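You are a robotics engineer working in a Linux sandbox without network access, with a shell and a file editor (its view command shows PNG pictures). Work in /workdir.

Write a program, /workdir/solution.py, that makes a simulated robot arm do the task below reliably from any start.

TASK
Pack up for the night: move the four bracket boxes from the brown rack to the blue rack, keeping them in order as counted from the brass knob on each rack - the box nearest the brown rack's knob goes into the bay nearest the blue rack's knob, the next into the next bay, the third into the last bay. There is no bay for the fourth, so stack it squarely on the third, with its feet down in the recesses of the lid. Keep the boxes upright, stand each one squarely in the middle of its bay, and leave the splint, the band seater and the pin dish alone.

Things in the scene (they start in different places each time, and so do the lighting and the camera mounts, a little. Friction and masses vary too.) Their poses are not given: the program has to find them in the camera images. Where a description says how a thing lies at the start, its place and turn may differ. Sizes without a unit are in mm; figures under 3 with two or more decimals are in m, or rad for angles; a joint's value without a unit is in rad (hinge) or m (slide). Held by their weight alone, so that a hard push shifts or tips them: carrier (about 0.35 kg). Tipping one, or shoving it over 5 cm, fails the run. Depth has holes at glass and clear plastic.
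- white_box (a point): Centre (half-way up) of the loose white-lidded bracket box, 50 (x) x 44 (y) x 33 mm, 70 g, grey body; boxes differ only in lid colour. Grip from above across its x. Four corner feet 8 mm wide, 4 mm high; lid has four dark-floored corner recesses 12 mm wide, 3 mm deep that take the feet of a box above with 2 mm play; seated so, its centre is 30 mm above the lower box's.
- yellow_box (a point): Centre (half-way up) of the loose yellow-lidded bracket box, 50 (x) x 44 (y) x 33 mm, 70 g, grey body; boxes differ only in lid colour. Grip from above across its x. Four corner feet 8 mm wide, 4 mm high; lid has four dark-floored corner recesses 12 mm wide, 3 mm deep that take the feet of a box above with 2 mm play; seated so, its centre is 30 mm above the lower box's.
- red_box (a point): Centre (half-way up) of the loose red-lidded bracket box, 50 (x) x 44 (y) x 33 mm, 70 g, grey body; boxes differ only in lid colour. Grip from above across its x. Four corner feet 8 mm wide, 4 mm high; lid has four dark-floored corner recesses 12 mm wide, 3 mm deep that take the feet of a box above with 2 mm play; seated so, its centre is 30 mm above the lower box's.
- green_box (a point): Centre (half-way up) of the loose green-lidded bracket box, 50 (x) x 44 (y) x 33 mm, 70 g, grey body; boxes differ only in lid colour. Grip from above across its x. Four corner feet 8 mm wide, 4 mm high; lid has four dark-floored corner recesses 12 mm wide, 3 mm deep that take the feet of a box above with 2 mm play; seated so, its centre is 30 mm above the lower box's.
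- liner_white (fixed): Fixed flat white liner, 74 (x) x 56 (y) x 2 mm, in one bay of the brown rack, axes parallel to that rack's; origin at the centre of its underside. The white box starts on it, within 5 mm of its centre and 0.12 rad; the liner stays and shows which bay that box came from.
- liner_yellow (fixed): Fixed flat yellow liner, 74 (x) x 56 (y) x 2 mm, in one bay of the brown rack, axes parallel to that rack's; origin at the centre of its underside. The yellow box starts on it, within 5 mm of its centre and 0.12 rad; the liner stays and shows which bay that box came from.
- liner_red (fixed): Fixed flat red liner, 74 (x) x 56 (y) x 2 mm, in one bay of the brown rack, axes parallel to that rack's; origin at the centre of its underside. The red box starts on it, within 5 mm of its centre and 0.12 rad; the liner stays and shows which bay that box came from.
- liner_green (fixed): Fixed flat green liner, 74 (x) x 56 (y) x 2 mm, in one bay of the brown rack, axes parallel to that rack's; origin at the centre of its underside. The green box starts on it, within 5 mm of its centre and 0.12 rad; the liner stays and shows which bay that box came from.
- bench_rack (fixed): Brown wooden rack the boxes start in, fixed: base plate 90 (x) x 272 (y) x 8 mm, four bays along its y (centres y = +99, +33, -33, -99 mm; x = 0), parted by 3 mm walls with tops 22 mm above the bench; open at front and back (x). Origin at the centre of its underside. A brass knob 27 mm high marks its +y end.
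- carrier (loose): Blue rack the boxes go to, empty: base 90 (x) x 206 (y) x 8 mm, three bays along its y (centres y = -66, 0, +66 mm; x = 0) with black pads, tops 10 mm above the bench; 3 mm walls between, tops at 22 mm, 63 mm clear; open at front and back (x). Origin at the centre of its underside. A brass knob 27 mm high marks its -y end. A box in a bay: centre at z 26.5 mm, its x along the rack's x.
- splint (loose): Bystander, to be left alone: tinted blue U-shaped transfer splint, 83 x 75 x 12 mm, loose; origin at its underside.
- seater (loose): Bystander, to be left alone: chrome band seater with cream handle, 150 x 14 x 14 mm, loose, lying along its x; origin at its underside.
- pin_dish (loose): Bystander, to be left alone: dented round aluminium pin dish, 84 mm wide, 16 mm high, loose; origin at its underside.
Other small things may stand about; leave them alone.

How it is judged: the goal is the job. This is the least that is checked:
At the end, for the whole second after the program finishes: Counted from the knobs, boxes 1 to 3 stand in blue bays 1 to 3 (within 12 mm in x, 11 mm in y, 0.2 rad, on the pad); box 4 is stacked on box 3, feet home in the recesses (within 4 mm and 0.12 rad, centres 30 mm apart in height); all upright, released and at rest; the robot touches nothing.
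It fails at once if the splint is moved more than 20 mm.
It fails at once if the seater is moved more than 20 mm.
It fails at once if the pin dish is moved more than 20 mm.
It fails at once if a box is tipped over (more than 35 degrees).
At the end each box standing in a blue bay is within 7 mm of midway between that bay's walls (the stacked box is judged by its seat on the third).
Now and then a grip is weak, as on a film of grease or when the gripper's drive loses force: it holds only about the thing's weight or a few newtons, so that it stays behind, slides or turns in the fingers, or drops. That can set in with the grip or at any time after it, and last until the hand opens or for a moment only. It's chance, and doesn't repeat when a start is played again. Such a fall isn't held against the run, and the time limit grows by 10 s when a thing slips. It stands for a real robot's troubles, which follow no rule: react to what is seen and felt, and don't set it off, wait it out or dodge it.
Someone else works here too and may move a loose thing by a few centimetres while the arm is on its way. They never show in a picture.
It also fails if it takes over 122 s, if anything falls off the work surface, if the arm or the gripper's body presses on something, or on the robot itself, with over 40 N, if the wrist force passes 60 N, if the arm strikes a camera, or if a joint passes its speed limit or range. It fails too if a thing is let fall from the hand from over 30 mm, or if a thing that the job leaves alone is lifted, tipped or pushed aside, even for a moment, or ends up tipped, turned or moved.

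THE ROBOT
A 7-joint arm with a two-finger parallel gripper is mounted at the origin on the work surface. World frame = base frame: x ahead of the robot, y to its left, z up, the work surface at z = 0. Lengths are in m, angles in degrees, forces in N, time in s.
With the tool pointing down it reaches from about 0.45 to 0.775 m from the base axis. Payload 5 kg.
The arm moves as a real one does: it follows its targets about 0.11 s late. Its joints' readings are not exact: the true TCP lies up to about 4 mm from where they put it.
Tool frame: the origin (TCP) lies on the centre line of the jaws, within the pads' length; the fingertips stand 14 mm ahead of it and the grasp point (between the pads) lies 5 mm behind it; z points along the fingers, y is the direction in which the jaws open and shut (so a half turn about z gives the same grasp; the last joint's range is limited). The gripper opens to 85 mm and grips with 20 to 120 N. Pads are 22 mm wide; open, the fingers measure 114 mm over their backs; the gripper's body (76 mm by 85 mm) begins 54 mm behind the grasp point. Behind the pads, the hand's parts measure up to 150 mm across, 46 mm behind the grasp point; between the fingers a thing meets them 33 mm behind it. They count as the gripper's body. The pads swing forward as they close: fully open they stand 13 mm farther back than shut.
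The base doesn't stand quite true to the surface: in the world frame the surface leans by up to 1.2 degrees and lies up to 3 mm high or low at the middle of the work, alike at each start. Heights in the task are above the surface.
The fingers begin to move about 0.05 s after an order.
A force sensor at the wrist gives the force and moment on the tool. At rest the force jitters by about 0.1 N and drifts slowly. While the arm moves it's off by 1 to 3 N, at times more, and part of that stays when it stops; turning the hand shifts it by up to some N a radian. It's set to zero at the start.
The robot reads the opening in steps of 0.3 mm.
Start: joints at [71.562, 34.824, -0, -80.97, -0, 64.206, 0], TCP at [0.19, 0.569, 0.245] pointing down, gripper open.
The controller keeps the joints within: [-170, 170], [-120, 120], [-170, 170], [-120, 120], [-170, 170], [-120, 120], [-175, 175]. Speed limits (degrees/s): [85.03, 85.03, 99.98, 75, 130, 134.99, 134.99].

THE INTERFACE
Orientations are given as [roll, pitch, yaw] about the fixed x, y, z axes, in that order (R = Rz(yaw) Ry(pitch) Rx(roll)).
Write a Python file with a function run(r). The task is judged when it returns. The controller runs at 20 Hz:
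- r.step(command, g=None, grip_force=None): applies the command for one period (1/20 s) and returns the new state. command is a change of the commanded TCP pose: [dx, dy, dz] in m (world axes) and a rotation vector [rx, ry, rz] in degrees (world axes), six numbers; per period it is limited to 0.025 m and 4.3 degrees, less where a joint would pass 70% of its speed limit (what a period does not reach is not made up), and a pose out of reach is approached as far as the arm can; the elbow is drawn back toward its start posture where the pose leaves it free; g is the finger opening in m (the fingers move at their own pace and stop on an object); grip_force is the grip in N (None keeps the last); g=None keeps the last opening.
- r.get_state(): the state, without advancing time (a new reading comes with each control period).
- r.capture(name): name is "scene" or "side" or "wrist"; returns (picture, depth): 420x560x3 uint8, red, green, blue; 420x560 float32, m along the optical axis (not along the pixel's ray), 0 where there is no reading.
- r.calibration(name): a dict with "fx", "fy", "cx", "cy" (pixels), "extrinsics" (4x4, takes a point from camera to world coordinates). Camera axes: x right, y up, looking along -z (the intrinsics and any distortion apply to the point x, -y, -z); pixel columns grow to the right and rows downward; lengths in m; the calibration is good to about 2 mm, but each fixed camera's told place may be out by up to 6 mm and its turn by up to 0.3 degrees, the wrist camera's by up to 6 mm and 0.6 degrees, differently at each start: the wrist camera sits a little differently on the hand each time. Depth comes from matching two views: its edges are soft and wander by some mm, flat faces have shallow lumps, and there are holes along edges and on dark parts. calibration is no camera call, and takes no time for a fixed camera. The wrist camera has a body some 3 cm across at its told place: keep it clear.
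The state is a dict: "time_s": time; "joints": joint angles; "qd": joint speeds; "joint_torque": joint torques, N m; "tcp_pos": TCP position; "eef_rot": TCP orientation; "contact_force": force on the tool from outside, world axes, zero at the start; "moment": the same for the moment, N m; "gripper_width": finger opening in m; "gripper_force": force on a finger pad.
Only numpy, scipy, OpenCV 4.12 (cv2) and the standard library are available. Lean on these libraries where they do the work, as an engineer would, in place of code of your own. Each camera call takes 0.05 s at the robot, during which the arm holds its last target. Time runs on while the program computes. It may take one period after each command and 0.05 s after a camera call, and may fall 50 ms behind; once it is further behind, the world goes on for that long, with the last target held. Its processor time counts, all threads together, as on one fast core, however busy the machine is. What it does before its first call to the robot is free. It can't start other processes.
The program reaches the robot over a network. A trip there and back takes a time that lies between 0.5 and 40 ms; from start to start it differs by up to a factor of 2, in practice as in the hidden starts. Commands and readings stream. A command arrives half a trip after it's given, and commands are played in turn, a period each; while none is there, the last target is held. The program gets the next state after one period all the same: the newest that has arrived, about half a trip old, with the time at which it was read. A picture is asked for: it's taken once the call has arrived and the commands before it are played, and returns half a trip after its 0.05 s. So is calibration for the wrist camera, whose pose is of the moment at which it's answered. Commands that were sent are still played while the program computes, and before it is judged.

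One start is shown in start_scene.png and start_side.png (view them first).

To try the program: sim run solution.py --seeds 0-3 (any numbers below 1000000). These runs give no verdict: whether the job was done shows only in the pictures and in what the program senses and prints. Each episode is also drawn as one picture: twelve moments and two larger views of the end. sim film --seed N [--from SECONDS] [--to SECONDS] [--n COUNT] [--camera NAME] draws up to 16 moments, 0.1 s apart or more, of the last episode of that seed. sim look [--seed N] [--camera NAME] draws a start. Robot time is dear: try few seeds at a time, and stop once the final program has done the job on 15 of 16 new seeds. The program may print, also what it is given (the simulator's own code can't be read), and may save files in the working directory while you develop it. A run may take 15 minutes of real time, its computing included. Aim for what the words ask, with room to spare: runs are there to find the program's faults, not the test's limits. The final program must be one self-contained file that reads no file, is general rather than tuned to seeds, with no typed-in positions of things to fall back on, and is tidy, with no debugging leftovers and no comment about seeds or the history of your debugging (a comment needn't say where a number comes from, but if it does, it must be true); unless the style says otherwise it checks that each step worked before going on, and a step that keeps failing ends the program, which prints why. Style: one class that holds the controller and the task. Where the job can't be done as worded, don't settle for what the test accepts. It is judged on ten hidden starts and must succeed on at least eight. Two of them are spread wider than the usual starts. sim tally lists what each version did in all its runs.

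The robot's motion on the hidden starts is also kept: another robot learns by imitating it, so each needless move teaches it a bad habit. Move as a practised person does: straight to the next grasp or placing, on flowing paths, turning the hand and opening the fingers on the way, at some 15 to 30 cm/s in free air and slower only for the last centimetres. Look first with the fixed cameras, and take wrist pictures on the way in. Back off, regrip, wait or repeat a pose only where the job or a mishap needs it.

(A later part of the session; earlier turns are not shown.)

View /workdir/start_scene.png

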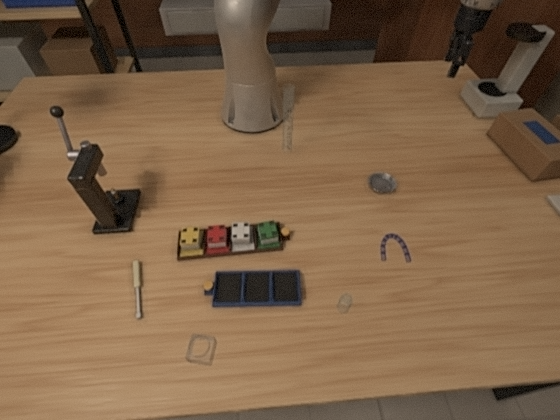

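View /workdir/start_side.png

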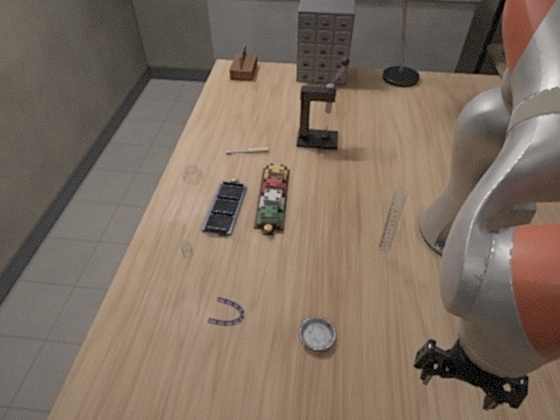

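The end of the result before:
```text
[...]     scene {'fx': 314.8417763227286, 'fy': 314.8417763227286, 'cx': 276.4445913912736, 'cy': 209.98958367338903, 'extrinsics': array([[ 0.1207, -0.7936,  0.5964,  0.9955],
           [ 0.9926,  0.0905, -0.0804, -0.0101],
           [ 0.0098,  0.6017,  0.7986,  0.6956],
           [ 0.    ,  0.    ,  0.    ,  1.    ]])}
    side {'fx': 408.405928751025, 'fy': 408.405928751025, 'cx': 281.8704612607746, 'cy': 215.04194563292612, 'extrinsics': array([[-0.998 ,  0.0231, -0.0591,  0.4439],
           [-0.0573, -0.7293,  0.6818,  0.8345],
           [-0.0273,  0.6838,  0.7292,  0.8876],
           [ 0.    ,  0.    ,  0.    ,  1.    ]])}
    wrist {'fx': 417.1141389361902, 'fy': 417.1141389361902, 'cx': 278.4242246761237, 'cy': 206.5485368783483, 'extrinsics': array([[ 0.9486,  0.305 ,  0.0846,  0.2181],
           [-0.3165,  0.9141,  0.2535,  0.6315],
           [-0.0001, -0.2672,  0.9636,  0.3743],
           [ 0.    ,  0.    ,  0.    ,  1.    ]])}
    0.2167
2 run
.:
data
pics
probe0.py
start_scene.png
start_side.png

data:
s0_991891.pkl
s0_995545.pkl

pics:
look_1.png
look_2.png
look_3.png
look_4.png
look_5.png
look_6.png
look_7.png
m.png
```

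```bash
cd /workdir; cat > util.py <<'E'
import numpy as np, cv2, pickle
np.set_printoptions(precision=4,suppress=True,linewidth=160)
def cloud(dep,c):
    v,u=np.mgrid[:420,:560]
    P=np.stack([(u-c['cx'])/c['fx']*dep,-(v-c['cy'])/c['fy']*dep,-dep],-1)
    E=c['extrinsics'];return P@E[:3,:3].T+E[:3,3]
def proj(P,c):
    E=c['extrinsics'];q=(P-E[:3,3])@E[:3,:3]
    return np.stack([c['cx']+c['fx']*q[...,0]/-q[...,2],c['cy']-c['fy']*q[...,1]/-q[...,2]],-1)
def plane(P):
    A=np.c_[P[:,:2],np.ones(len(P))];m=np.abs(P[:,2])<0.03
    for t in (.01,.005,.003,.003):
        k=np.linalg.lstsq(A[m],P[m,2],rcond=None)[0];m=np.abs(A@k-P[:,2])<t
    return k,(A@k-P[:,2])[m].std(),m.mean()
def col(h,lo,hi,valid):
    o=cv2.applyColorMap(np.clip((h-lo)/(hi-lo)*255,0,255).astype(np.uint8),cv2.COLORMAP_TURBO);o[~valid]=0;return o
E
python3 -c "
from util import *
import glob
rows=[]
for f in sorted(glob.glob('data/s0*')):
  d=pickle.load(open(f,'rb'))
  for c in ('scene','side','wrist'):
    (im,dep),cal=d[c];P=cloud(dep,cal)
    m=(dep>0)&(P[...,0]>.3)&(P[...,0]<.85)&(abs(P[...,1])<.4) if c!='wrist' else dep>0
    k,s,fr=plane(P[m]);print(c,k,s,fr, k@[.6,0,1])
    h=P[...,2]-P[...,0]*k[0]-P[...,1]*k[1]-k[2]
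    rows.append(np.vstack([im[...,::-1],col(h,-.01,.05,dep>0)]))
cv2.imwrite('pics/m.png',np.hstack(rows[:3]))
"
```

View /workdir/pics/m.png

```text
scene [ 0.0072  0.0067 -0.0004] 0.0012782907004159527 0.8480346481692377 0.003898695842550097
side [ 0.0072  0.0056 -0.0123] 0.0014868967117503788 0.7398815154079753 -0.007924763149104536
wrist [ 0.0067  0.0052 -0.0062] 0.0007985842919351739 0.8765636983659975 -0.002156077703440151
scene [ 0.0118  0.0045 -0.0098] 0.0012421761152156907 0.8584596941420425 -0.0027824805872853093
side [ 0.0089  0.0022 -0.0121] 0.0014990458050605886 0.7259766181921871 -0.006825387947252191
wrist [ 0.0123  0.0025 -0.0066] 0.0008038712509739192 0.8658659836029866 0.0007725647185504126
```

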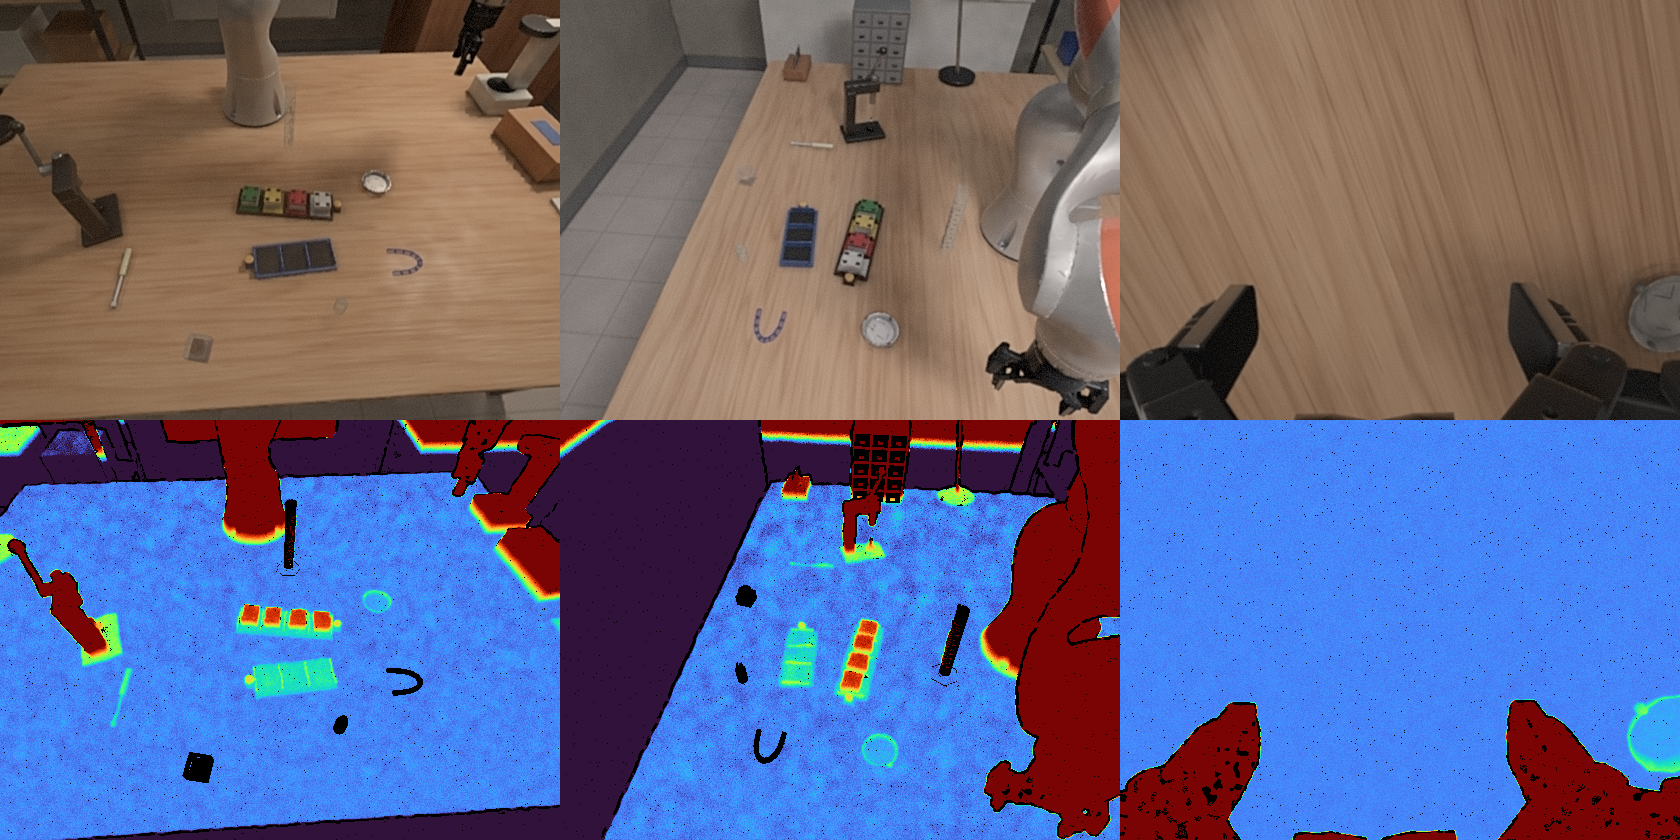

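```bash
cd /workdir; cat > probe1.py <<'E'
import numpy as np, pickle, cv2
from scipy.spatial.transform import Rotation as Ro
def cloud(dep,c):
    v,u=np.mgrid[:420,:560]
    P=np.stack([(u-c['cx'])/c['fx']*dep,-(v-c['cy'])/c['fy']*dep,-dep],-1)
    E=c['extrinsics'];return P@E[:3,:3].T+E[:3,3]
def run(r):
    log=[];pics=[]
    s=r.get_state();cur=np.r_[s['tcp_pos'],s['eef_rot'][2]]
    def snap(tag,cam='wrist'):
        a=r.get_state();im=r.capture(cam);b=r.get_state();c=r.calibration(cam);pics.append((tag,im,c,a,b,r.get_state()));return im,c
    def step(d,g=None,f=None):
        cur[:]+=d;s=r.step([*d[:3],0,0,d[3]],g,f);log.append((cur.copy(),s));return s
    def move(t,T,g=None,snaps=()):
        a=cur.copy();n=int(T*20)
        for i in range(1,n+1):
            u=i/n;step(a+(np.array(t)-a)*(3*u*u-2*u**3)-cur,g)
            if i in snaps:snap('moving')
    def wait(n,g=None,f=None):
        for i in range(n):s=step(np.zeros(4),g,f)
        return s
    (im,dep),c=snap('scene','scene');snap('start');P=cloud(dep,c)
    m=(dep>0)&(P[...,0]>.35)&(P[...,0]<.85)&(abs(P[...,1])<.3)
    Q=P[m][::7];A=np.c_[Q[:,:2],np.ones(len(Q))];mm=abs(Q[:,2])<.03
    for t in (.01,.005,.003):k=np.linalg.lstsq(A[mm],Q[mm,2],rcond=None)[0];mm=abs(A@k-Q[:,2])<t
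    h=P[...,2]-P[...,:2]@k[:2]-k[2]
    n,l,st,_=cv2.connectedComponentsWithStats((m&(h>.039)&(h<.05)).astype(np.uint8))
    B=sorted([P[l==i][:,:2].mean(0) for i in range(1,n) if st[i,4]>60],key=lambda p:-p[1]);print(B)
    d=B[0]-B[3];yaw=np.degrees(np.arctan2(d[1],d[0]))
    n,l,st,_=cv2.connectedComponentsWithStats((m&(h>.006)).astype(np.uint8))
    i=[i for i in range(1,n) if st[i,4]>1000 and h[l==i].max()<.036][0]
    q=P[l==i][:,:2];cc=q.mean(0);ax=np.linalg.svd(q-cc,full_matrices=False)[2][0];ax*=np.sign(ax[1]);cy=np.degrees(np.arctan2(ax[1],ax[0]));print(cc,cy,yaw)
    move([*B[1],.14,yaw],2.6);wait(8);snap('high')
    move([*B[0],.08,yaw],.8,snaps=(6,12));wait(8);snap('hover')
    move([*B[0],.026,yaw],.8);wait(6);snap('down')
    wait(16,.03,40);snap('closed')
    move([*B[0],.08,yaw],.6);wait(6);snap('lifted')
    t=cc-ax*.062
    move([*t,.08,cy],1.2,snaps=(8,14,20));wait(8);snap('over')
    move([*t,.034,cy],.8);s=wait(4);f0=s['contact_force'][2]
    for i in range(40):
        s=step(np.array([0,0,-.0005,0]))
        if s['contact_force'][2]-f0>4:break
    wait(8);snap('touch');wait(10,.075);snap('open')
    move([*t,.08,cy],.6);wait(6);snap('up')
    move([*cc,.14,cy],.8);wait(8);snap('carrier');snap('scene2','scene');snap('side2','side')
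    pickle.dump((log,pics),open('/workdir/data/p1.pkl','wb'))
E
sim run probe1.py --seeds 0; python3 -c "
from util import *
log,pics=pickle.load(open('data/p1.pkl','rb'))
for p in pics: print(p[0],[x['time_s'] for x in p[3:]],p[3]['tcp_pos'],p[4]['tcp_pos'],p[5]['tcp_pos'])
for c,s in log[50:]: print('%.3f'%s['time_s'],c,s['tcp_pos'],s['contact_force'].round(1),'%.4f %.1f'%(s['gripper_width'],s['gripper_force']))
I=[p[1][0][...,::-1] for p in pics if p[0] in ('high','hover','down','closed','over','touch','up','carrier')]+[pics[10][1][0][...,::-1]]
cv2.imwrite('pics/m.png',np.vstack([np.hstack(I[i:i+3]) for i in (0,3,6)]))
" > out.txt; head -22 out.txt; sed -n '23,300p' out.txt | cut -c1-130 | awk 'NR>25 && NR<185'
```

View /workdir/pics/m.png

```text
seed 0: ran (16.6 s, 0.08 s of it while the program computed)
  peaks (forces smoothed over 0.04 s; joint_speed as a share of its limit): {'wrist_N': 33.98, 'joint_speed': 0.42}
  printed:
    [array([0.47537953, 0.17569159]), array([0.46447853, 0.11151068]), array([0.45285529, 0.04135834]), array([ 0.44240396, -0.01963748])]
    [0.63201046 0.0816459 ] 93.42349310750747 80.41764473537985
seed 0 drawn, picture: /workdir/pics/film_3_0.png
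1 run
scene [0.0, 0.0667, 0.0667] [0.1898 0.5692 0.2453] [0.1898 0.5692 0.2453] [0.1898 0.5692 0.2453]
start [0.0667, 0.1417, 0.1667] [0.1898 0.5692 0.2453] [0.1897 0.5692 0.2453] [0.1897 0.5692 0.2453]
high [3.1667, 3.25, 3.275] [0.4645 0.1115 0.14  ] [0.4645 0.1115 0.14  ] [0.4645 0.1115 0.14  ]
moving [3.575, 3.65, 3.675] [0.466 0.12  0.132] [0.4672 0.1268 0.1257] [0.4674 0.1287 0.1239]
moving [3.975, 4.05, 4.075] [0.4716 0.1527 0.1015] [0.4729 0.1607 0.094 ] [0.4731 0.1626 0.0922]
hover [4.675, 4.75, 4.775] [0.4754 0.1757 0.08  ] [0.4754 0.1757 0.08  ] [0.4754 0.1757 0.08  ]
down [5.875, 5.9583, 5.9833] [0.4754 0.1757 0.026 ] [0.4754 0.1757 0.026 ] [0.4754 0.1756 0.026 ]
closed [6.7833, 6.8667, 6.8917] [0.4755 0.1757 0.0262] [0.4756 0.1757 0.0262] [0.4755 0.1757 0.0262]
lifted [7.7917, 7.875, 7.8917] [0.4754 0.1757 0.08  ] [0.4754 0.1757 0.08  ] [0.4753 0.1756 0.08  ]
moving [8.2917, 8.3667, 8.3917] [0.4977 0.1542 0.08  ] [0.509  0.1432 0.08  ] [0.5121 0.1401 0.08  ]
moving [8.6917, 8.7667, 8.7917] [0.5513 0.1023 0.08  ] [0.5659 0.088  0.08  ] [0.5697 0.0842 0.08  ]
moving [9.0917, 9.1667, 9.1917] [0.607  0.0479 0.08  ] [0.6175 0.0375 0.08  ] [0.62  0.035 0.08 ]
over [9.7917, 9.875, 9.9] [0.6357 0.0197 0.08  ] [0.6357 0.0197 0.0799] [0.6357 0.0198 0.0799]
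touch [12.05, 12.1333, 12.1583] [0.6361 0.0197 0.0275] [0.6362 0.0198 0.0275] [0.6361 0.0197 0.0275]
open [12.6583, 12.7417, 12.7583] [0.6357 0.0198 0.0265] [0.6357 0.0197 0.0265] [0.6357 0.0197 0.0265]
up [13.6583, 13.7333, 13.7583] [0.6357 0.0197 0.08  ] [0.6358 0.0197 0.08  ] [0.6357 0.0198 0.08  ]
carrier [14.9583, 15.0333, 15.0583] [0.632  0.0816 0.14  ] [0.632  0.0816 0.14  ] [0.632  0.0816 0.14  ]
scene2 [15.0583, 15.1333, 15.1333] [0.632  0.0816 0.14  ] [0.632  0.0816 0.14  ] [0.632  0.0816 0.14  ]
side2 [15.1333, 15.2083, 15.2083] [0.632  0.0816 0.14  ] [0.632  0.0816 0.14  ] [0.632  0.0816 0.14  ]
2.717 [ 0.4642  0.112   0.1401 80.4079] [0.4608 0.1177 0.1414] [ 0.2  0.2 -0.8] 0.0855 0.0
2.767 [ 0.4645  0.1115  0.14   80.4176] [0.4624 0.1149 0.1408] [ 0.5  0.1 -0.7] 0.0855 0.0
2.817 [ 0.4645  0.1115  0.14   80.4176] [0.4635 0.113  0.1403] [ 0.1 -0.6 -0.3] 0.0855 0.0
4.425 [ 0.4754  0.1757  0.08   80.4176] [0.4753 0.1754 0.0802] [-0.6  0.3 -0.4] 0.0855 0.0
4.475 [ 0.4754  0.1757  0.08   80.4176] [0.4754 0.1755 0.08  ] [-0.4  0.3 -0.3] 0.0855 0.0
4.525 [ 0.4754  0.1757  0.08   80.4176] [0.4753 0.1757 0.08  ] [-0.5  0.2 -0.1] 0.0855 0.0
4.575 [ 0.4754  0.1757  0.08   80.4176] [0.4754 0.1757 0.08  ] [-0.5  0.1 -0.1] 0.0855 0.0
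4.625 [ 0.4754  0.1757  0.08   80.4176] [0.4754 0.1757 0.08  ] [-0.5 -0.  -0.1] 0.0855 0.0
4.675 [ 0.4754  0.1757  0.08   80.4176] [0.4754 0.1757 0.08  ] [-0.5  0.1 -0.1] 0.0855 0.0
4.825 [ 0.4754  0.1757  0.0794 80.4176] [0.4754 0.1756 0.08  ] [-0.6  0.1 -0.1] 0.0855 0.0
4.875 [ 0.4754  0.1757  0.0777 80.4176] [0.4754 0.1757 0.0799] [-0.5 -0.1  0.2] 0.0855 0.0
4.925 [ 0.4754  0.1757  0.075  80.4176] [0.4755 0.1757 0.0794] [-0.4  0.1  0.8] 0.0855 0.0
4.975 [ 0.4754  0.1757  0.0716 80.4176] [0.4755 0.1757 0.0781] [-0.4 -0.2  0.6] 0.0855 0.0
5.025 [ 0.4754  0.1757  0.0675 80.4176] [0.4755 0.1757 0.0758] [-0.3  0.   0.4] 0.0855 0.0
5.075 [ 0.4754  0.1757  0.0629 80.4176] [0.4755 0.1757 0.0728] [-0.4 -0.3 -0.1] 0.0855 0.0
5.125 [ 0.4754  0.1757  0.058  80.4176] [0.4755 0.1756 0.0691] [-1.4 -0.  -0. ] 0.0855 0.0
5.175 [ 0.4754  0.1757  0.053  80.4176] [0.4754 0.1756 0.0647] [-0.7 -1.  -0.3] 0.0855 0.0
5.225 [ 0.4754  0.1757  0.048  80.4176] [0.4755 0.1757 0.0601] [ 0.2 -0.6  0.3] 0.0855 0.0
5.275 [ 0.4754  0.1757  0.0431 80.4176] [0.4754 0.1757 0.0552] [-0.4 -0.6  0. ] 0.0855 0.0
5.325 [ 0.4754  0.1757  0.0385 80.4176] [0.4754 0.1757 0.0502] [-0.5  0.1 -0.7] 0.0855 0.0
5.375 [ 0.4754  0.1757  0.0344 80.4176] [0.4754 0.1756 0.0453] [-0.6  0.3  0. ] 0.0855 0.0
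5.425 [ 0.4754  0.1757  0.031  80.4176] [0.4754 0.1757 0.0408] [-0.7  0.3 -0.6] 0.0855 0.0
5.475 [ 0.4754  0.1757  0.0283 80.4176] [0.4754 0.1756 0.0365] [-0.6  0.  -0.2] 0.0855 0.0
5.525 [ 0.4754  0.1757  0.0266 80.4176] [0.4754 0.1757 0.0328] [-0.5 -0.1 -0.1] 0.0855 0.0
5.575 [ 0.4754  0.1757  0.026  80.4176] [0.4753 0.1756 0.0299] [-0.7  0.1 -0.3] 0.0855 0.0
5.625 [ 0.4754  0.1757  0.026  80.4176] [0.4753 0.1756 0.0278] [-0.7  0.2 -0.6] 0.0855 0.0
5.675 [ 0.4754  0.1757  0.026  80.4176] [0.4753 0.1756 0.0266] [-0.2  0.1 -0.4] 0.0855 0.0
5.725 [ 0.4754  0.1757  0.026  80.4176] [0.4753 0.1756 0.0262] [-0.3 -0.1 -0.1] 0.0855 0.0
5.775 [ 0.4754  0.1757  0.026  80.4176] [0.4753 0.1757 0.026 ] [-0.4 -0.   0. ] 0.0855 0.0
5.825 [ 0.4754  0.1757  0.026  80.4176] [0.4754 0.1757 0.026 ] [-0.4  0.  -0. ] 0.0855 0.0
5.875 [ 0.4754  0.1757  0.026  80.4176] [0.4754 0.1757 0.026 ] [-0.4  0.   0.1] 0.0855 0.0
6.033 [ 0.4754  0.1757  0.026  80.4176] [0.4754 0.1756 0.026 ] [-0.4  0.1 -0. ] 0.0855 0.0
6.083 [ 0.4754  0.1757  0.026  80.4176] [0.4754 0.1757 0.026 ] [-0.4  0.2 -0.3] 0.0829 0.0
6.133 [ 0.4754  0.1757  0.026  80.4176] [0.4754 0.1756 0.026 ] [-0.5  0.1  0. ] 0.0766 0.0
6.183 [ 0.4754  0.1757  0.026  80.4176] [0.4754 0.1757 0.026 ] [-0.4  0.1 -0. ] 0.0697 0.0
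6.233 [ 0.4754  0.1757  0.026  80.4176] [0.4754 0.1756 0.026 ] [-0.4  0.1  0. ] 0.0626 0.0
6.283 [ 0.4754  0.1757  0.026  80.4176] [0.4754 0.1756 0.026 ] [-0.5  0.2 -0.2] 0.0554 0.0
6.333 [ 0.4754  0.1757  0.026  80.4176] [0.4754 0.1757 0.026 ] [-1.1 -0.  13.5] 0.0494 39.7
6.383 [ 0.4754  0.1757  0.026  80.4176] [0.4755 0.1757 0.0261] [-1.3 -0.3  8.2] 0.0494 39.8
6.433 [ 0.4754  0.1757  0.026  80.4176] [0.4755 0.1757 0.0261] [-1.2 -0.3  8.2] 0.0494 39.8
6.483 [ 0.4754  0.1757  0.026  80.4176] [0.4755 0.1757 0.0261] [-1.2 -0.2  8.1] 0.0494 39.8
6.533 [ 0.4754  0.1757  0.026  80.4176] [0.4756 0.1757 0.0262] [-1.2 -0.3  8.2] 0.0494 39.8
6.583 [ 0.4754  0.1757  0.026  80.4176] [0.4756 0.1757 0.0262] [-1.1 -0.2  8.2] 0.0494 39.8
6.633 [ 0.4754  0.1757  0.026  80.4176] [0.4755 0.1757 0.0262] [-1.2 -0.2  8.2] 0.0494 39.8
6.683 [ 0.4754  0.1757  0.026  80.4176] [0.4756 0.1757 0.0262] [-1.1 -0.3  8.1] 0.0494 39.8
6.733 [ 0.4754  0.1757  0.026  80.4176] [0.4756 0.1757 0.0262] [-1.1 -0.3  8.2] 0.0494 39.8
6.783 [ 0.4754  0.1757  0.026  80.4176] [0.4755 0.1757 0.0262] [-1.2 -0.2  8.2] 0.0494 39.8
6.942 [ 0.4754  0.1757  0.0271 80.4176] [0.4755 0.1757 0.0261] [-1.2 -0.3  8.1] 0.0494 39.8
6.992 [ 0.4754  0.1757  0.03   80.4176] [0.4755 0.1757 0.0263] [0.3 0.  0.3] 0.0494 41.1
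7.042 [ 0.4754  0.1757  0.0344 80.4176] [0.4753 0.1757 0.0271] [-0.5 -0.1 -1.9] 0.0494 41.3
7.092 [ 0.4754  0.1757  0.04   80.4176] [0.4752 0.1756 0.0293] [-0.7  0.3 -1.7] 0.0494 41.3
7.142 [ 0.4754  0.1757  0.0463 80.4176] [0.4752 0.1755 0.033 ] [-0.6  0.4 -1. ] 0.0494 41.3
7.192 [ 0.4754  0.1757  0.053  80.4176] [0.4752 0.1756 0.0379] [-0.5  0.4 -1. ] 0.0494 41.3
7.242 [ 0.4754  0.1757  0.0597 80.4176] [0.4753 0.1756 0.0437] [-0.3  0.5 -2. ] 0.0494 41.3
7.292 [ 0.4754  0.1757  0.066  80.4176] [0.4753 0.1756 0.0501] [-0.8 -0.  -1.3] 0.0494 41.3
7.342 [ 0.4754  0.1757  0.0716 80.4176] [0.4754 0.1757 0.0566] [ 0.6 -0.3 -0.7] 0.0494 41.3
7.392 [ 0.4754  0.1757  0.076  80.4176] [0.4754 0.1757 0.063 ] [-0.7  0.4  0.8] 0.0494 41.3
7.442 [ 0.4754  0.1757  0.0789 80.4176] [0.4755 0.1757 0.0687] [-0.8  0.9 -0.4] 0.0494 41.3
7.492 [ 0.4754  0.1757  0.08   80.4176] [0.4755 0.1757 0.0735] [-0.4  0.4  0.7] 0.0494 41.3
7.542 [ 0.4754  0.1757  0.08   80.4176] [0.4756 0.1757 0.077 ] [-0.1  0.5  0.4] 0.0494 41.3
7.592 [ 0.4754  0.1757  0.08   80.4176] [0.4755 0.1757 0.0789] [-0.3  0.2  0.1] 0.0494 41.3
7.642 [ 0.4754  0.1757  0.08   80.4176] [0.4755 0.1757 0.0796] [-0.4  0.1 -0.5] 0.0494 41.3
7.692 [ 0.4754  0.1757  0.08   80.4176] [0.4754 0.1757 0.0799] [-0.3  0.3 -0.8] 0.0494 41.3
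7.742 [ 0.4754  0.1757  0.08   80.4176] [0.4754 0.1756 0.0799] [-0.4  0.2 -0.8] 0.0494 41.3
7.792 [ 0.4754  0.1757  0.08   80.4176] [0.4754 0.1757 0.08  ] [-0.3  0.2 -0.9] 0.0494 41.3
7.942 [ 0.4762  0.1749  0.08   80.4835] [0.4754 0.1757 0.08  ] [-0.3  0.3 -0.8] 0.0494 41.3
7.992 [ 0.4785  0.1726  0.08   80.6735] [0.4755 0.1756 0.08  ] [-0.9  0.4 -1. ] 0.0494 41.3
8.042 [ 0.4823  0.169   0.08   80.9765] [0.4762 0.1749 0.08  ] [-1.4  1.2 -1.1] 0.0494 41.3
8.092 [ 0.4873  0.1641  0.08   81.381 ] [0.478  0.1732 0.08  ] [-1.7  1.5 -0.6] 0.0494 41.3
8.142 [ 0.4934  0.1582  0.08   81.8759] [0.4811 0.1702 0.08  ] [-2.1  0.8 -0.9] 0.0494 41.3
8.192 [ 0.5004  0.1513  0.08   82.4498] [0.4855 0.166  0.08  ] [-1.6  1.8 -0.6] 0.0494 41.3
8.242 [ 0.5083  0.1436  0.08   83.0914] [0.4911 0.1606 0.08  ] [-1.2  1.1 -0.4] 0.0494 41.3
8.292 [ 0.5169  0.1353  0.08   83.7895] [0.4977 0.1542 0.08  ] [-0.4  0.9 -1.3] 0.0494 41.3
8.442 [ 0.5261  0.1264  0.08   84.5328] [0.5155 0.1366 0.08  ] [ 0.9 -2.3 -0.7] 0.0494 41.3
8.492 [ 0.5357  0.117   0.08   85.3099] [0.5178 0.1344 0.0799] [-4.5  3.8 -0.5] 0.0494 41.3
8.542 [ 0.5455  0.1074  0.08   86.1096] [0.5236 0.129  0.0799] [-2.7  2.4 -1.2] 0.0494 41.3
8.592 [ 0.5555  0.0977  0.08   86.9206] [0.532  0.121  0.0799] [-1.4  0.9 -1.4] 0.0494 41.3
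8.642 [ 0.5655  0.088   0.08   87.7316] [0.5415 0.1119 0.08  ] [-1.1 -1.5 -1.2] 0.0494 41.3
8.692 [ 0.5754  0.0784  0.08   88.5312] [0.5513 0.1023 0.08  ] [-1.  -0.2 -0.9] 0.0494 41.3
8.842 [ 0.585   0.0691  0.08   89.3084] [0.5736 0.08   0.08  ] [ 1.1 -2.3 -1.2] 0.0494 41.3
8.892 [ 0.5941  0.0602  0.08   90.0516] [0.5762 0.0775 0.0799] [-4.8  3.1 -1.1] 0.0494 41.3
8.942 [ 0.6028  0.0518  0.08   90.7497] [0.5823 0.072  0.0799] [-3.8  1.5 -1.3] 0.0494 41.3
8.992 [ 0.6107  0.0441  0.08   91.3913] [0.5904 0.0642 0.08  ] [-1.6 -0.6  0.5] 0.0494 41.3
9.042 [ 0.6177  0.0372  0.08   91.9652] [0.5989 0.0558 0.08  ] [-1.1 -0.7  0.1] 0.0494 41.3
9.092 [ 0.6238  0.0313  0.08   92.4601] [0.607  0.0479 0.08  ] [-1.2 -1.5 -0.1] 0.0494 41.3
9.242 [ 0.6288  0.0265  0.08   92.8646] [0.6226 0.0323 0.0799] [ 0.4 -1.5 -1.1] 0.0494 41.3
9.292 [ 0.6326  0.0228  0.08   93.1676] [0.6241 0.0309 0.0798] [-2.6  1.8 -1.2] 0.0494 41.3
9.342 [ 0.6349  0.0205  0.08   93.3576] [0.6273 0.0281 0.0799] [-1.1  0.8 -0.8] 0.0494 41.3
9.392 [ 0.6357  0.0198  0.08   93.4235] [0.6307 0.0246 0.08  ] [-1.1 -0.7 -0.3] 0.0494 41.3
9.442 [ 0.6357  0.0198  0.08   93.4235] [0.6334 0.0219 0.08  ] [-0.2 -0.8 -0.1] 0.0494 41.3
9.492 [ 0.6357  0.0198  0.08   93.4235] [0.6348 0.0204 0.0799] [-0.5 -0.9 -0.7] 0.0494 41.3
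9.542 [ 0.6357  0.0198  0.08   93.4235] [0.6354 0.0199 0.0799] [-0.6 -0.3 -1.1] 0.0494 41.3
9.592 [ 0.6357  0.0198  0.08   93.4235] [0.6356 0.0197 0.0799] [-0.7 -0.1 -0.8] 0.0494 41.3
9.642 [ 0.6357  0.0198  0.08   93.4235] [0.6356 0.0198 0.0799] [-0.8 -0.2 -0.9] 0.0494 41.3
9.692 [ 0.6357  0.0198  0.08   93.4235] [0.6357 0.0197 0.0799] [-0.9  0.1 -0.9] 0.0494 41.3
9.742 [ 0.6357  0.0198  0.08   93.4235] [0.6357 0.0197 0.08  ] [-1.2  0.  -0.8] 0.0494 41.3
9.792 [ 0.6357  0.0198  0.08   93.4235] [0.6357 0.0197 0.08  ] [-1.1  0.1 -0.9] 0.0494 41.3
9.950 [ 0.6357  0.0198  0.0795 93.4235] [0.6357 0.0197 0.0799] [-1.   0.  -0.8] 0.0494 41.3
10.000 [ 0.6357  0.0198  0.078  93.4235] [0.6357 0.0197 0.0799] [-1.   0.1 -0.6] 0.0494 41.3
10.050 [ 0.6357  0.0198  0.0758 93.4235] [0.6357 0.0197 0.0795] [-1.1  0.2 -0.4] 0.0494 41.3
10.100 [ 0.6357  0.0198  0.0728 93.4235] [0.6358 0.0197 0.0783] [-0.8  0.  -0.1] 0.0494 41.3
10.150 [ 0.6357  0.0198  0.0693 93.4235] [0.6358 0.0197 0.0764] [-0.9  0.6 -0.5] 0.0494 41.3
10.200 [ 0.6357  0.0198  0.0654 93.4235] [0.6358 0.0197 0.0739] [-1.2  0.4 -0.5] 0.0494 41.3
10.250 [ 0.6357  0.0198  0.0613 93.4235] [0.6358 0.0197 0.0707] [-1.8  0.3 -0.3] 0.0494 41.3
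10.300 [ 0.6357  0.0198  0.057  93.4235] [0.6358 0.0198 0.067 ] [-0.9 -0.3 -0.1] 0.0494 41.3
10.350 [ 0.6357  0.0198  0.0527 93.4235] [0.6358 0.0197 0.063 ] [-1.  -0.6 -0.9] 0.0494 41.3
10.400 [ 0.6357  0.0198  0.0486 93.4235] [0.6357 0.0197 0.0588] [-1.4  0.4 -0.5] 0.0494 41.3
10.450 [ 0.6357  0.0198  0.0447 93.4235] [0.6357 0.0197 0.0546] [-1.2  0.5 -1.1] 0.0494 41.3
10.500 [ 0.6357  0.0198  0.0412 93.4235] [0.6357 0.0197 0.0504] [-0.8 -0.2 -0.4] 0.0494 41.3
10.550 [ 0.6357  0.0198  0.0382 93.4235] [0.6357 0.0197 0.0465] [-0.7 -0.1 -0.7] 0.0494 41.3
10.600 [ 0.6357  0.0198  0.036  93.4235] [0.6357 0.0197 0.0429] [-0.7 -0.2 -1. ] 0.0494 41.3
10.650 [ 0.6357  0.0198  0.0345 93.4235] [0.6356 0.0197 0.0397] [-0.7 -0.4 -0.9] 0.0494 41.3
10.700 [ 0.6357  0.0198  0.034  93.4235] [0.6356 0.0197 0.0372] [-0.5 -0.3 -0.8] 0.0494 41.3
10.750 [ 0.6357  0.0198  0.034  93.4235] [0.6356 0.0198 0.0354] [-1.2 -0.3 -1.1] 0.0494 41.3
10.800 [ 0.6357  0.0198  0.034  93.4235] [0.6356 0.0198 0.0344] [-1.3 -0.2 -1.2] 0.0494 41.3
10.850 [ 0.6357  0.0198  0.034  93.4235] [0.6356 0.0197 0.0341] [-1.1 -0.  -1. ] 0.0494 41.3
10.900 [ 0.6357  0.0198  0.034  93.4235] [0.6356 0.0197 0.0339] [-1.   0.1 -0.7] 0.0494 41.3
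10.950 [ 0.6357  0.0198  0.0335 93.4235] [0.6357 0.0198 0.0339] [-1.   0.1 -0.7] 0.0494 41.3
11.000 [ 0.6357  0.0198  0.033  93.4235] [0.6357 0.0197 0.0339] [-0.9  0.1 -0.6] 0.0494 41.3
11.050 [ 0.6357  0.0198  0.0325 93.4235] [0.6357 0.0197 0.0336] [-0.8  0.1 -0.5] 0.0494 41.3
11.100 [ 0.6357  0.0198  0.032  93.4235] [0.6357 0.0197 0.0332] [-1.  -0.2 -0.7] 0.0494 41.3
11.150 [ 0.6357  0.0198  0.0315 93.4235] [0.6357 0.0197 0.0326] [-1.2  0.1 -0.9] 0.0494 41.3
11.200 [ 0.6357  0.0198  0.031  93.4235] [0.6357 0.0197 0.0322] [-1.3  0.2 -0.9] 0.0494 41.3
11.250 [ 0.6357  0.0198  0.0305 93.4235] [0.6357 0.0197 0.0317] [-1.1  0.1 -0.8] 0.0494 41.3
11.300 [ 0.6357  0.0198  0.03   93.4235] [0.6357 0.0197 0.0312] [-1.2 -0.2 -0.7] 0.0494 41.3
11.350 [ 0.6357  0.0198  0.0295 93.4235] [0.6357 0.0197 0.0307] [-1.2 -0.  -0.8] 0.0494 41.3
11.400 [ 0.6357  0.0198  0.029  93.4235] [0.6358 0.0197 0.0302] [-1.1 -0.1 -0.8] 0.0494 41.3
11.450 [ 0.6357  0.0198  0.0285 93.4235] [0.6357 0.0197 0.0297] [-1.1 -0.  -1.1] 0.0494 41.3
11.500 [ 0.6357  0.0198  0.028  93.4235] [0.6357 0.0197 0.0292] [-1.1  0.  -1.3] 0.0494 41.3
11.550 [ 0.6357  0.0198  0.0275 93.4235] [0.6357 0.0197 0.0287] [-1.   0.1 -0.8] 0.0494 41.3
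11.600 [ 0.6357  0.0198  0.027  93.4235] [0.6357 0.0197 0.0282] [-1.4  0.2  0.6] 0.0494 41.4
11.650 [ 0.6357  0.0198  0.0265 93.4235] [0.6357 0.0197 0.0279] [-5.2  0.2 15.7] 0.0494 43.0
11.700 [ 0.6357  0.0198  0.0265 93.4235] [0.6358 0.0198 0.0277] [-7.6 -0.2 25.8] 0.0494 44.2
11.750 [ 0.6357  0.0198  0.0265 93.4235] [0.636  0.0198 0.0275] [-8.5 -0.3 32.1] 0.0494 44.9
11.800 [ 0.6357  0.0198  0.0265 93.4235] [0.6361 0.0197 0.0275] [-8.7 -0.1 33.1] 0.0494 45.1
11.850 [ 0.6357  0.0198  0.0265 93.4235] [0.6361 0.0198 0.0275] [-8.8 -0.2 33.2] 0.0494 45.1
11.900 [ 0.6357  0.0198  0.0265 93.4235] [0.6361 0.0198 0.0275] [-8.7 -0.2 33.1] 0.0494 45.1
11.950 [ 0.6357  0.0198  0.0265 93.4235] [0.6362 0.0197 0.0275] [-8.7 -0.2 33.1] 0.0494 45.1
12.000 [ 0.6357  0.0198  0.0265 93.4235] [0.6361 0.0197 0.0275] [-8.7 -0.1 33.1] 0.0494 45.1
12.050 [ 0.6357  0.0198  0.0265 93.4235] [0.6361 0.0197 0.0275] [-8.8 -0.2 33. ] 0.0494 45.1
12.208 [ 0.6357  0.0198  0.0265 93.4235] [0.6362 0.0197 0.0275] [-8.8 -0.2 33.1] 0.0494 45.1
12.258 [ 0.6357  0.0198  0.0265 93.4235] [0.6362 0.0198 0.0273] [-2.2  0.5 -0.7] 0.0519 0.0
12.308 [ 0.6357  0.0198  0.0265 93.4235] [0.6359 0.0197 0.0267] [-1.2  0.1 -0.2] 0.0588 0.0
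12.358 [ 0.6357  0.0198  0.0265 93.4235] [0.6357 0.0197 0.0265] [-1.   0.2 -0.2] 0.0660 0.0
12.408 [ 0.6357  0.0198  0.0265 93.4235] [0.6357 0.0197 0.0265] [-1.2  0.2 -0.1] 0.0729 0.0
12.458 [ 0.6357  0.0198  0.0265 93.4235] [0.6357 0.0197 0.0265] [-1.1  0.2 -0. ] 0.0749 0.0
12.508 [ 0.6357  0.0198  0.0265 93.4235] [0.6357 0.0197 0.0265] [-1.1  0.2  0.1] 0.0749 0.0
12.558 [ 0.6357  0.0198  0.0265 93.4235] [0.6357 0.0197 0.0265] [-1.1  0.1  0.1] 0.0749 0.0
12.608 [ 0.6357  0.0198  0.0265 93.4235] [0.6358 0.0197 0.0265] [-1.1  0.1  0.1] 0.0749 0.0
12.658 [ 0.6357  0.0198  0.0265 93.4235] [0.6357 0.0198 0.0265] [-0.9  0.2  0.2] 0.0749 0.0
12.808 [ 0.6357  0.0198  0.0276 93.4235] [0.6357 0.0198 0.0265] [-0.9  0.3  0.1] 0.0749 0.0
12.858 [ 0.6357  0.0198  0.0305 93.4235] [0.6357 0.0197 0.0266] [-1.2  0.1 -0.5] 0.0749 0.0
12.908 [ 0.6357  0.0198  0.0349 93.4235] [0.6356 0.0197 0.0275] [-1.1 -0.  -1.2] 0.0749 0.0
12.958 [ 0.6357  0.0198  0.0404 93.4235] [0.6356 0.0198 0.0297] [-0.9 -0.1 -0.7] 0.0749 0.0
13.008 [ 0.6357  0.0198  0.0466 93.4235] [0.6355 0.0197 0.0333] [-0.9 -0.7 -1. ] 0.0749 0.0
13.058 [ 0.6357  0.0198  0.0532 93.4235] [0.6356 0.0197 0.0382] [-1.   0.2 -0.6] 0.0749 0.0
13.108 [ 0.6357  0.0198  0.0599 93.4235] [0.6356 0.0197 0.044 ] [-0.9  0.6 -0.6] 0.0749 0.0
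13.158 [ 0.6357  0.0198  0.0661 93.4235] [0.6357 0.0198 0.0504] [-0.6 -0.   0.1] 0.0749 0.0
13.208 [ 0.6357  0.0198  0.0716 93.4235] [0.6357 0.0198 0.0568] [-0.7 -0.3  0.4] 0.0749 0.0
13.258 [ 0.6357  0.0198  0.076  93.4235] [0.6358 0.0197 0.0631] [-1.1  0.5  0.3] 0.0749 0.0
13.308 [ 0.6357  0.0198  0.0789 93.4235] [0.6358 0.0197 0.0689] [-0.7 -0.1  0.4] 0.0749 0.0
13.358 [ 0.6357  0.0198  0.08   93.4235] [0.6358 0.0197 0.0736] [-0.5 -0.   0.8] 0.0749 0.0
```

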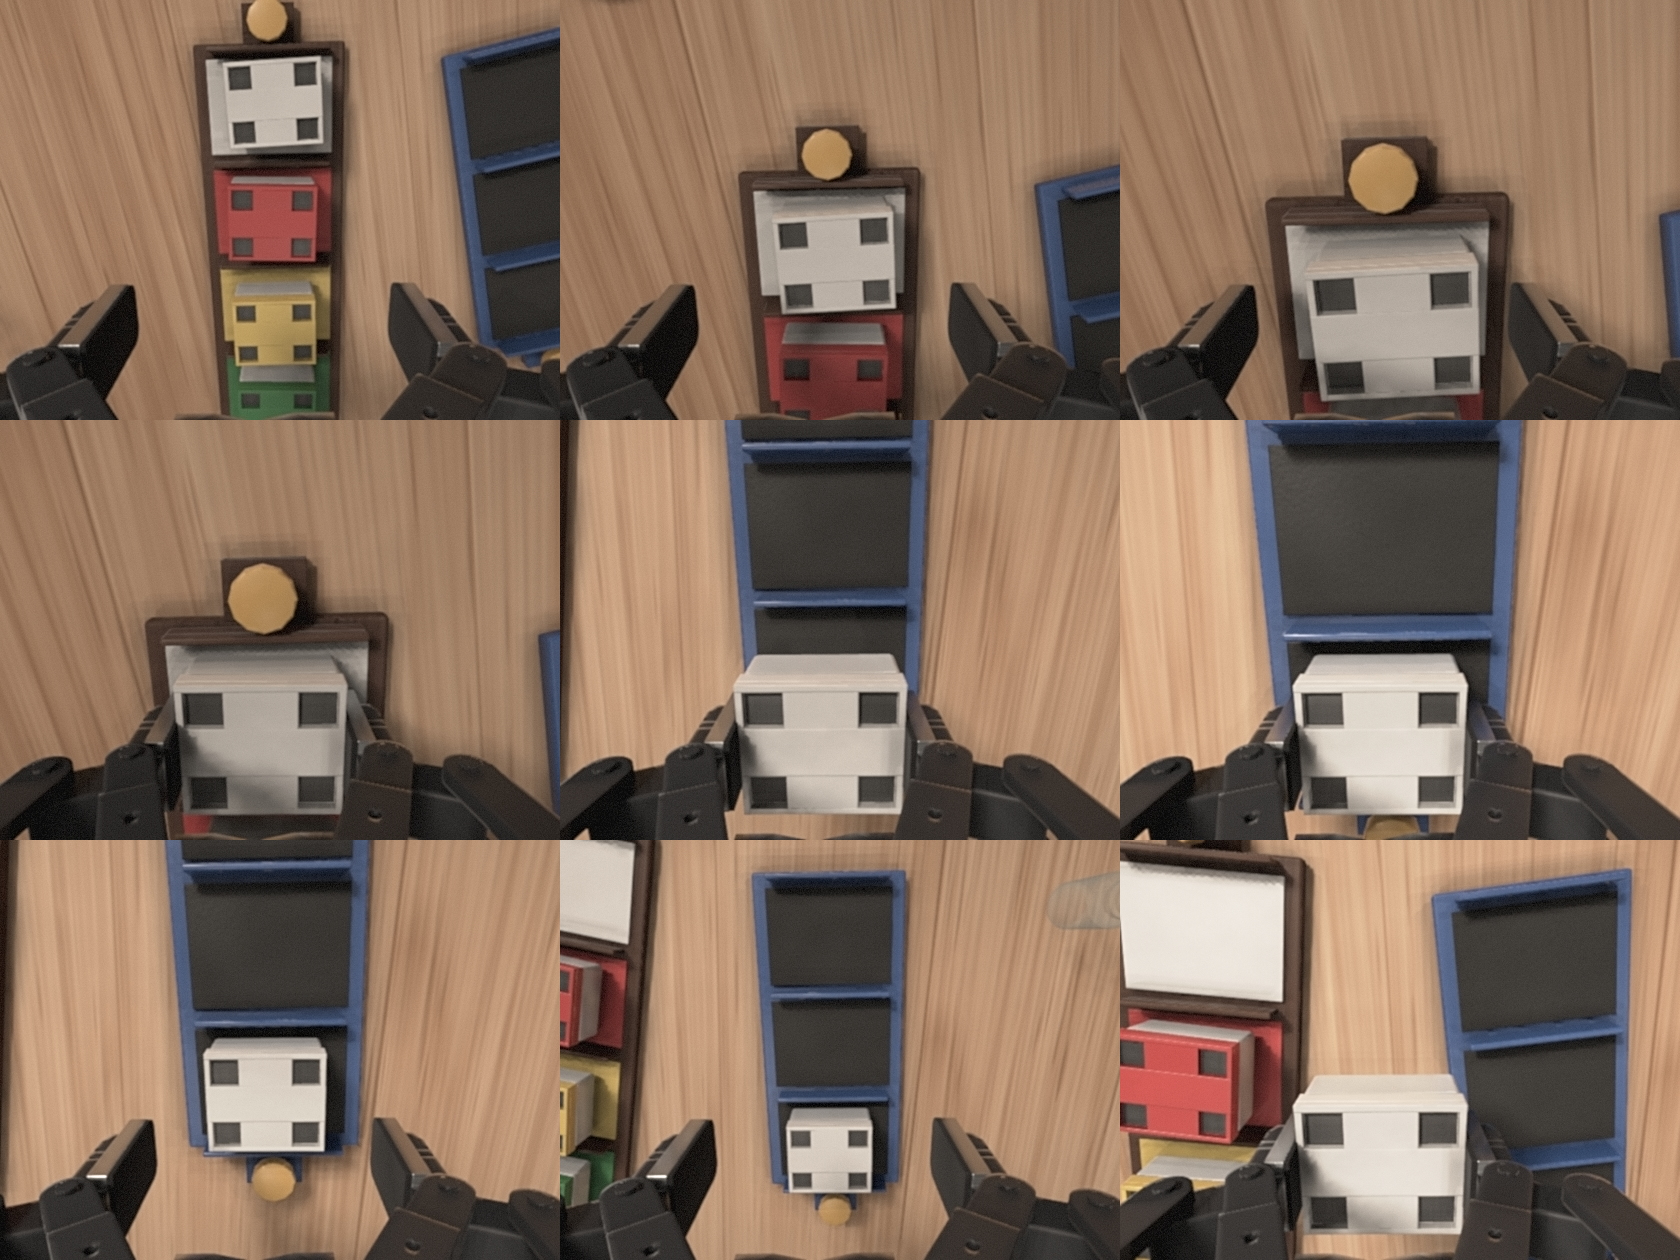

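```bash
cd /workdir; cat > a1.py <<'E'
from util import *
from scipy.spatial.transform import Rotation as Ro
log,pics=pickle.load(open('data/p1.pkl','rb'))
T=[]
for p in pics:
    (im,dep),c=p[1],p[2];P=cloud(dep,c);k,s,f=plane(P[(dep>0)&(P[...,2]<.004)&(P[...,2]>-.02)]) 
    h=P[...,2]-P[...,:2]@k[:2]-k[2]
    s_=p[5];R=Ro.from_euler('xyz',s_['eef_rot'],degrees=True).as_matrix();M=np.eye(4);M[:3,:3]=R;M[:3,3]=s_['tcp_pos']
    print(p[0],k,'%.4f %.4f'%(s,k@[.55,.08,1]), (np.linalg.inv(M)@c['extrinsics'])[:3,3])
    if p[0] in('high','hover','closed','over','up','carrier'):T.append(col(h,-.005,.1 if p[0]=='over' else .05,dep>0))
    if p[0] in ('hover','carrier','high'):
        z={'hover':.043,'carrier':.009,'high':.022}[p[0]];res={'hover':.0002,'carrier':.0007,'high':.0007}[p[0]]
        v,u=np.mgrid[:420,:560];o=s_['tcp_pos'];X=o+(u[...,None]-280)*res*R[:,1]-(v[...,None]-210)*res*R[:,0];X[...,2]=X[...,:2]@k[:2]+k[2]+z
        globals().setdefault('O',[]).append(cv2.remap(im,proj(X,c).astype('f4'),None,cv2.INTER_LINEAR)[...,::-1])
T+=O
cv2.imwrite('pics/m.png',np.vstack([np.hstack(T[i:i+3]) for i in (0,3,6)]))
E
python3 a1.py
```

View /workdir/pics/m.png

```text
scene [ 0.0067  0.0058 -0.0009] 0.0013 0.0032 [-0.2735  0.9367 -0.4872]
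start [ 0.0068  0.0052 -0.0062] 0.0008 -0.0020 [ 0.0681  0.0072 -0.129 ]
high [ 0.006   0.0015 -0.0029] 0.0007 0.0005 [ 0.0681  0.0072 -0.129 ]
moving [ 0.0057  0.0014 -0.0089] 0.0007 -0.0056 [ 0.0681  0.0072 -0.129 ]
moving [ 0.0058  0.0011 -0.0092] 0.0007 -0.0059 [ 0.0681  0.0072 -0.129 ]
hover [ 0.0063  0.0011 -0.0025] 0.0007 0.0010 [ 0.0681  0.0071 -0.129 ]
down [ 0.0062  0.0007 -0.0023] 0.0007 0.0012 [ 0.0681  0.0071 -0.129 ]
closed [ 0.0063  0.0007 -0.0023] 0.0007 0.0012 [ 0.0681  0.0072 -0.129 ]
lifted [ 0.0061  0.0011 -0.0025] 0.0007 0.0010 [ 0.0681  0.0072 -0.129 ]
moving [ 0.0066  0.0003 -0.0025] 0.0007 0.0012 [ 0.0681  0.0072 -0.129 ]
moving [ 0.006  -0.0008 -0.0018] 0.0007 0.0014 [ 0.0681  0.0072 -0.1291]
moving [ 0.0057 -0.0016 -0.0014] 0.0006 0.0016 [ 0.0681  0.0072 -0.129 ]
over [ 0.0052 -0.0017 -0.0008] 0.0006 0.0019 [ 0.0681  0.0072 -0.129 ]
touch [ 0.0055 -0.0021 -0.001 ] 0.0006 0.0019 [ 0.0681  0.0072 -0.129 ]
open [ 0.0055 -0.0021 -0.0009] 0.0006 0.0020 [ 0.0681  0.0072 -0.129 ]
up [ 0.0052 -0.0018 -0.0008] 0.0006 0.0019 [ 0.0681  0.0072 -0.129 ]
carrier [ 0.0051 -0.0014 -0.0007] 0.0006 0.0020 [ 0.0681  0.0072 -0.129 ]
scene2 [ 0.0069  0.0057 -0.0011] 0.0013 0.0032 [-0.0896  0.3551 -0.5925]
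side2 [ 0.0077  0.0057 -0.0126] 0.0015 -0.0078 [ 0.7481 -0.1427 -0.7321]
```

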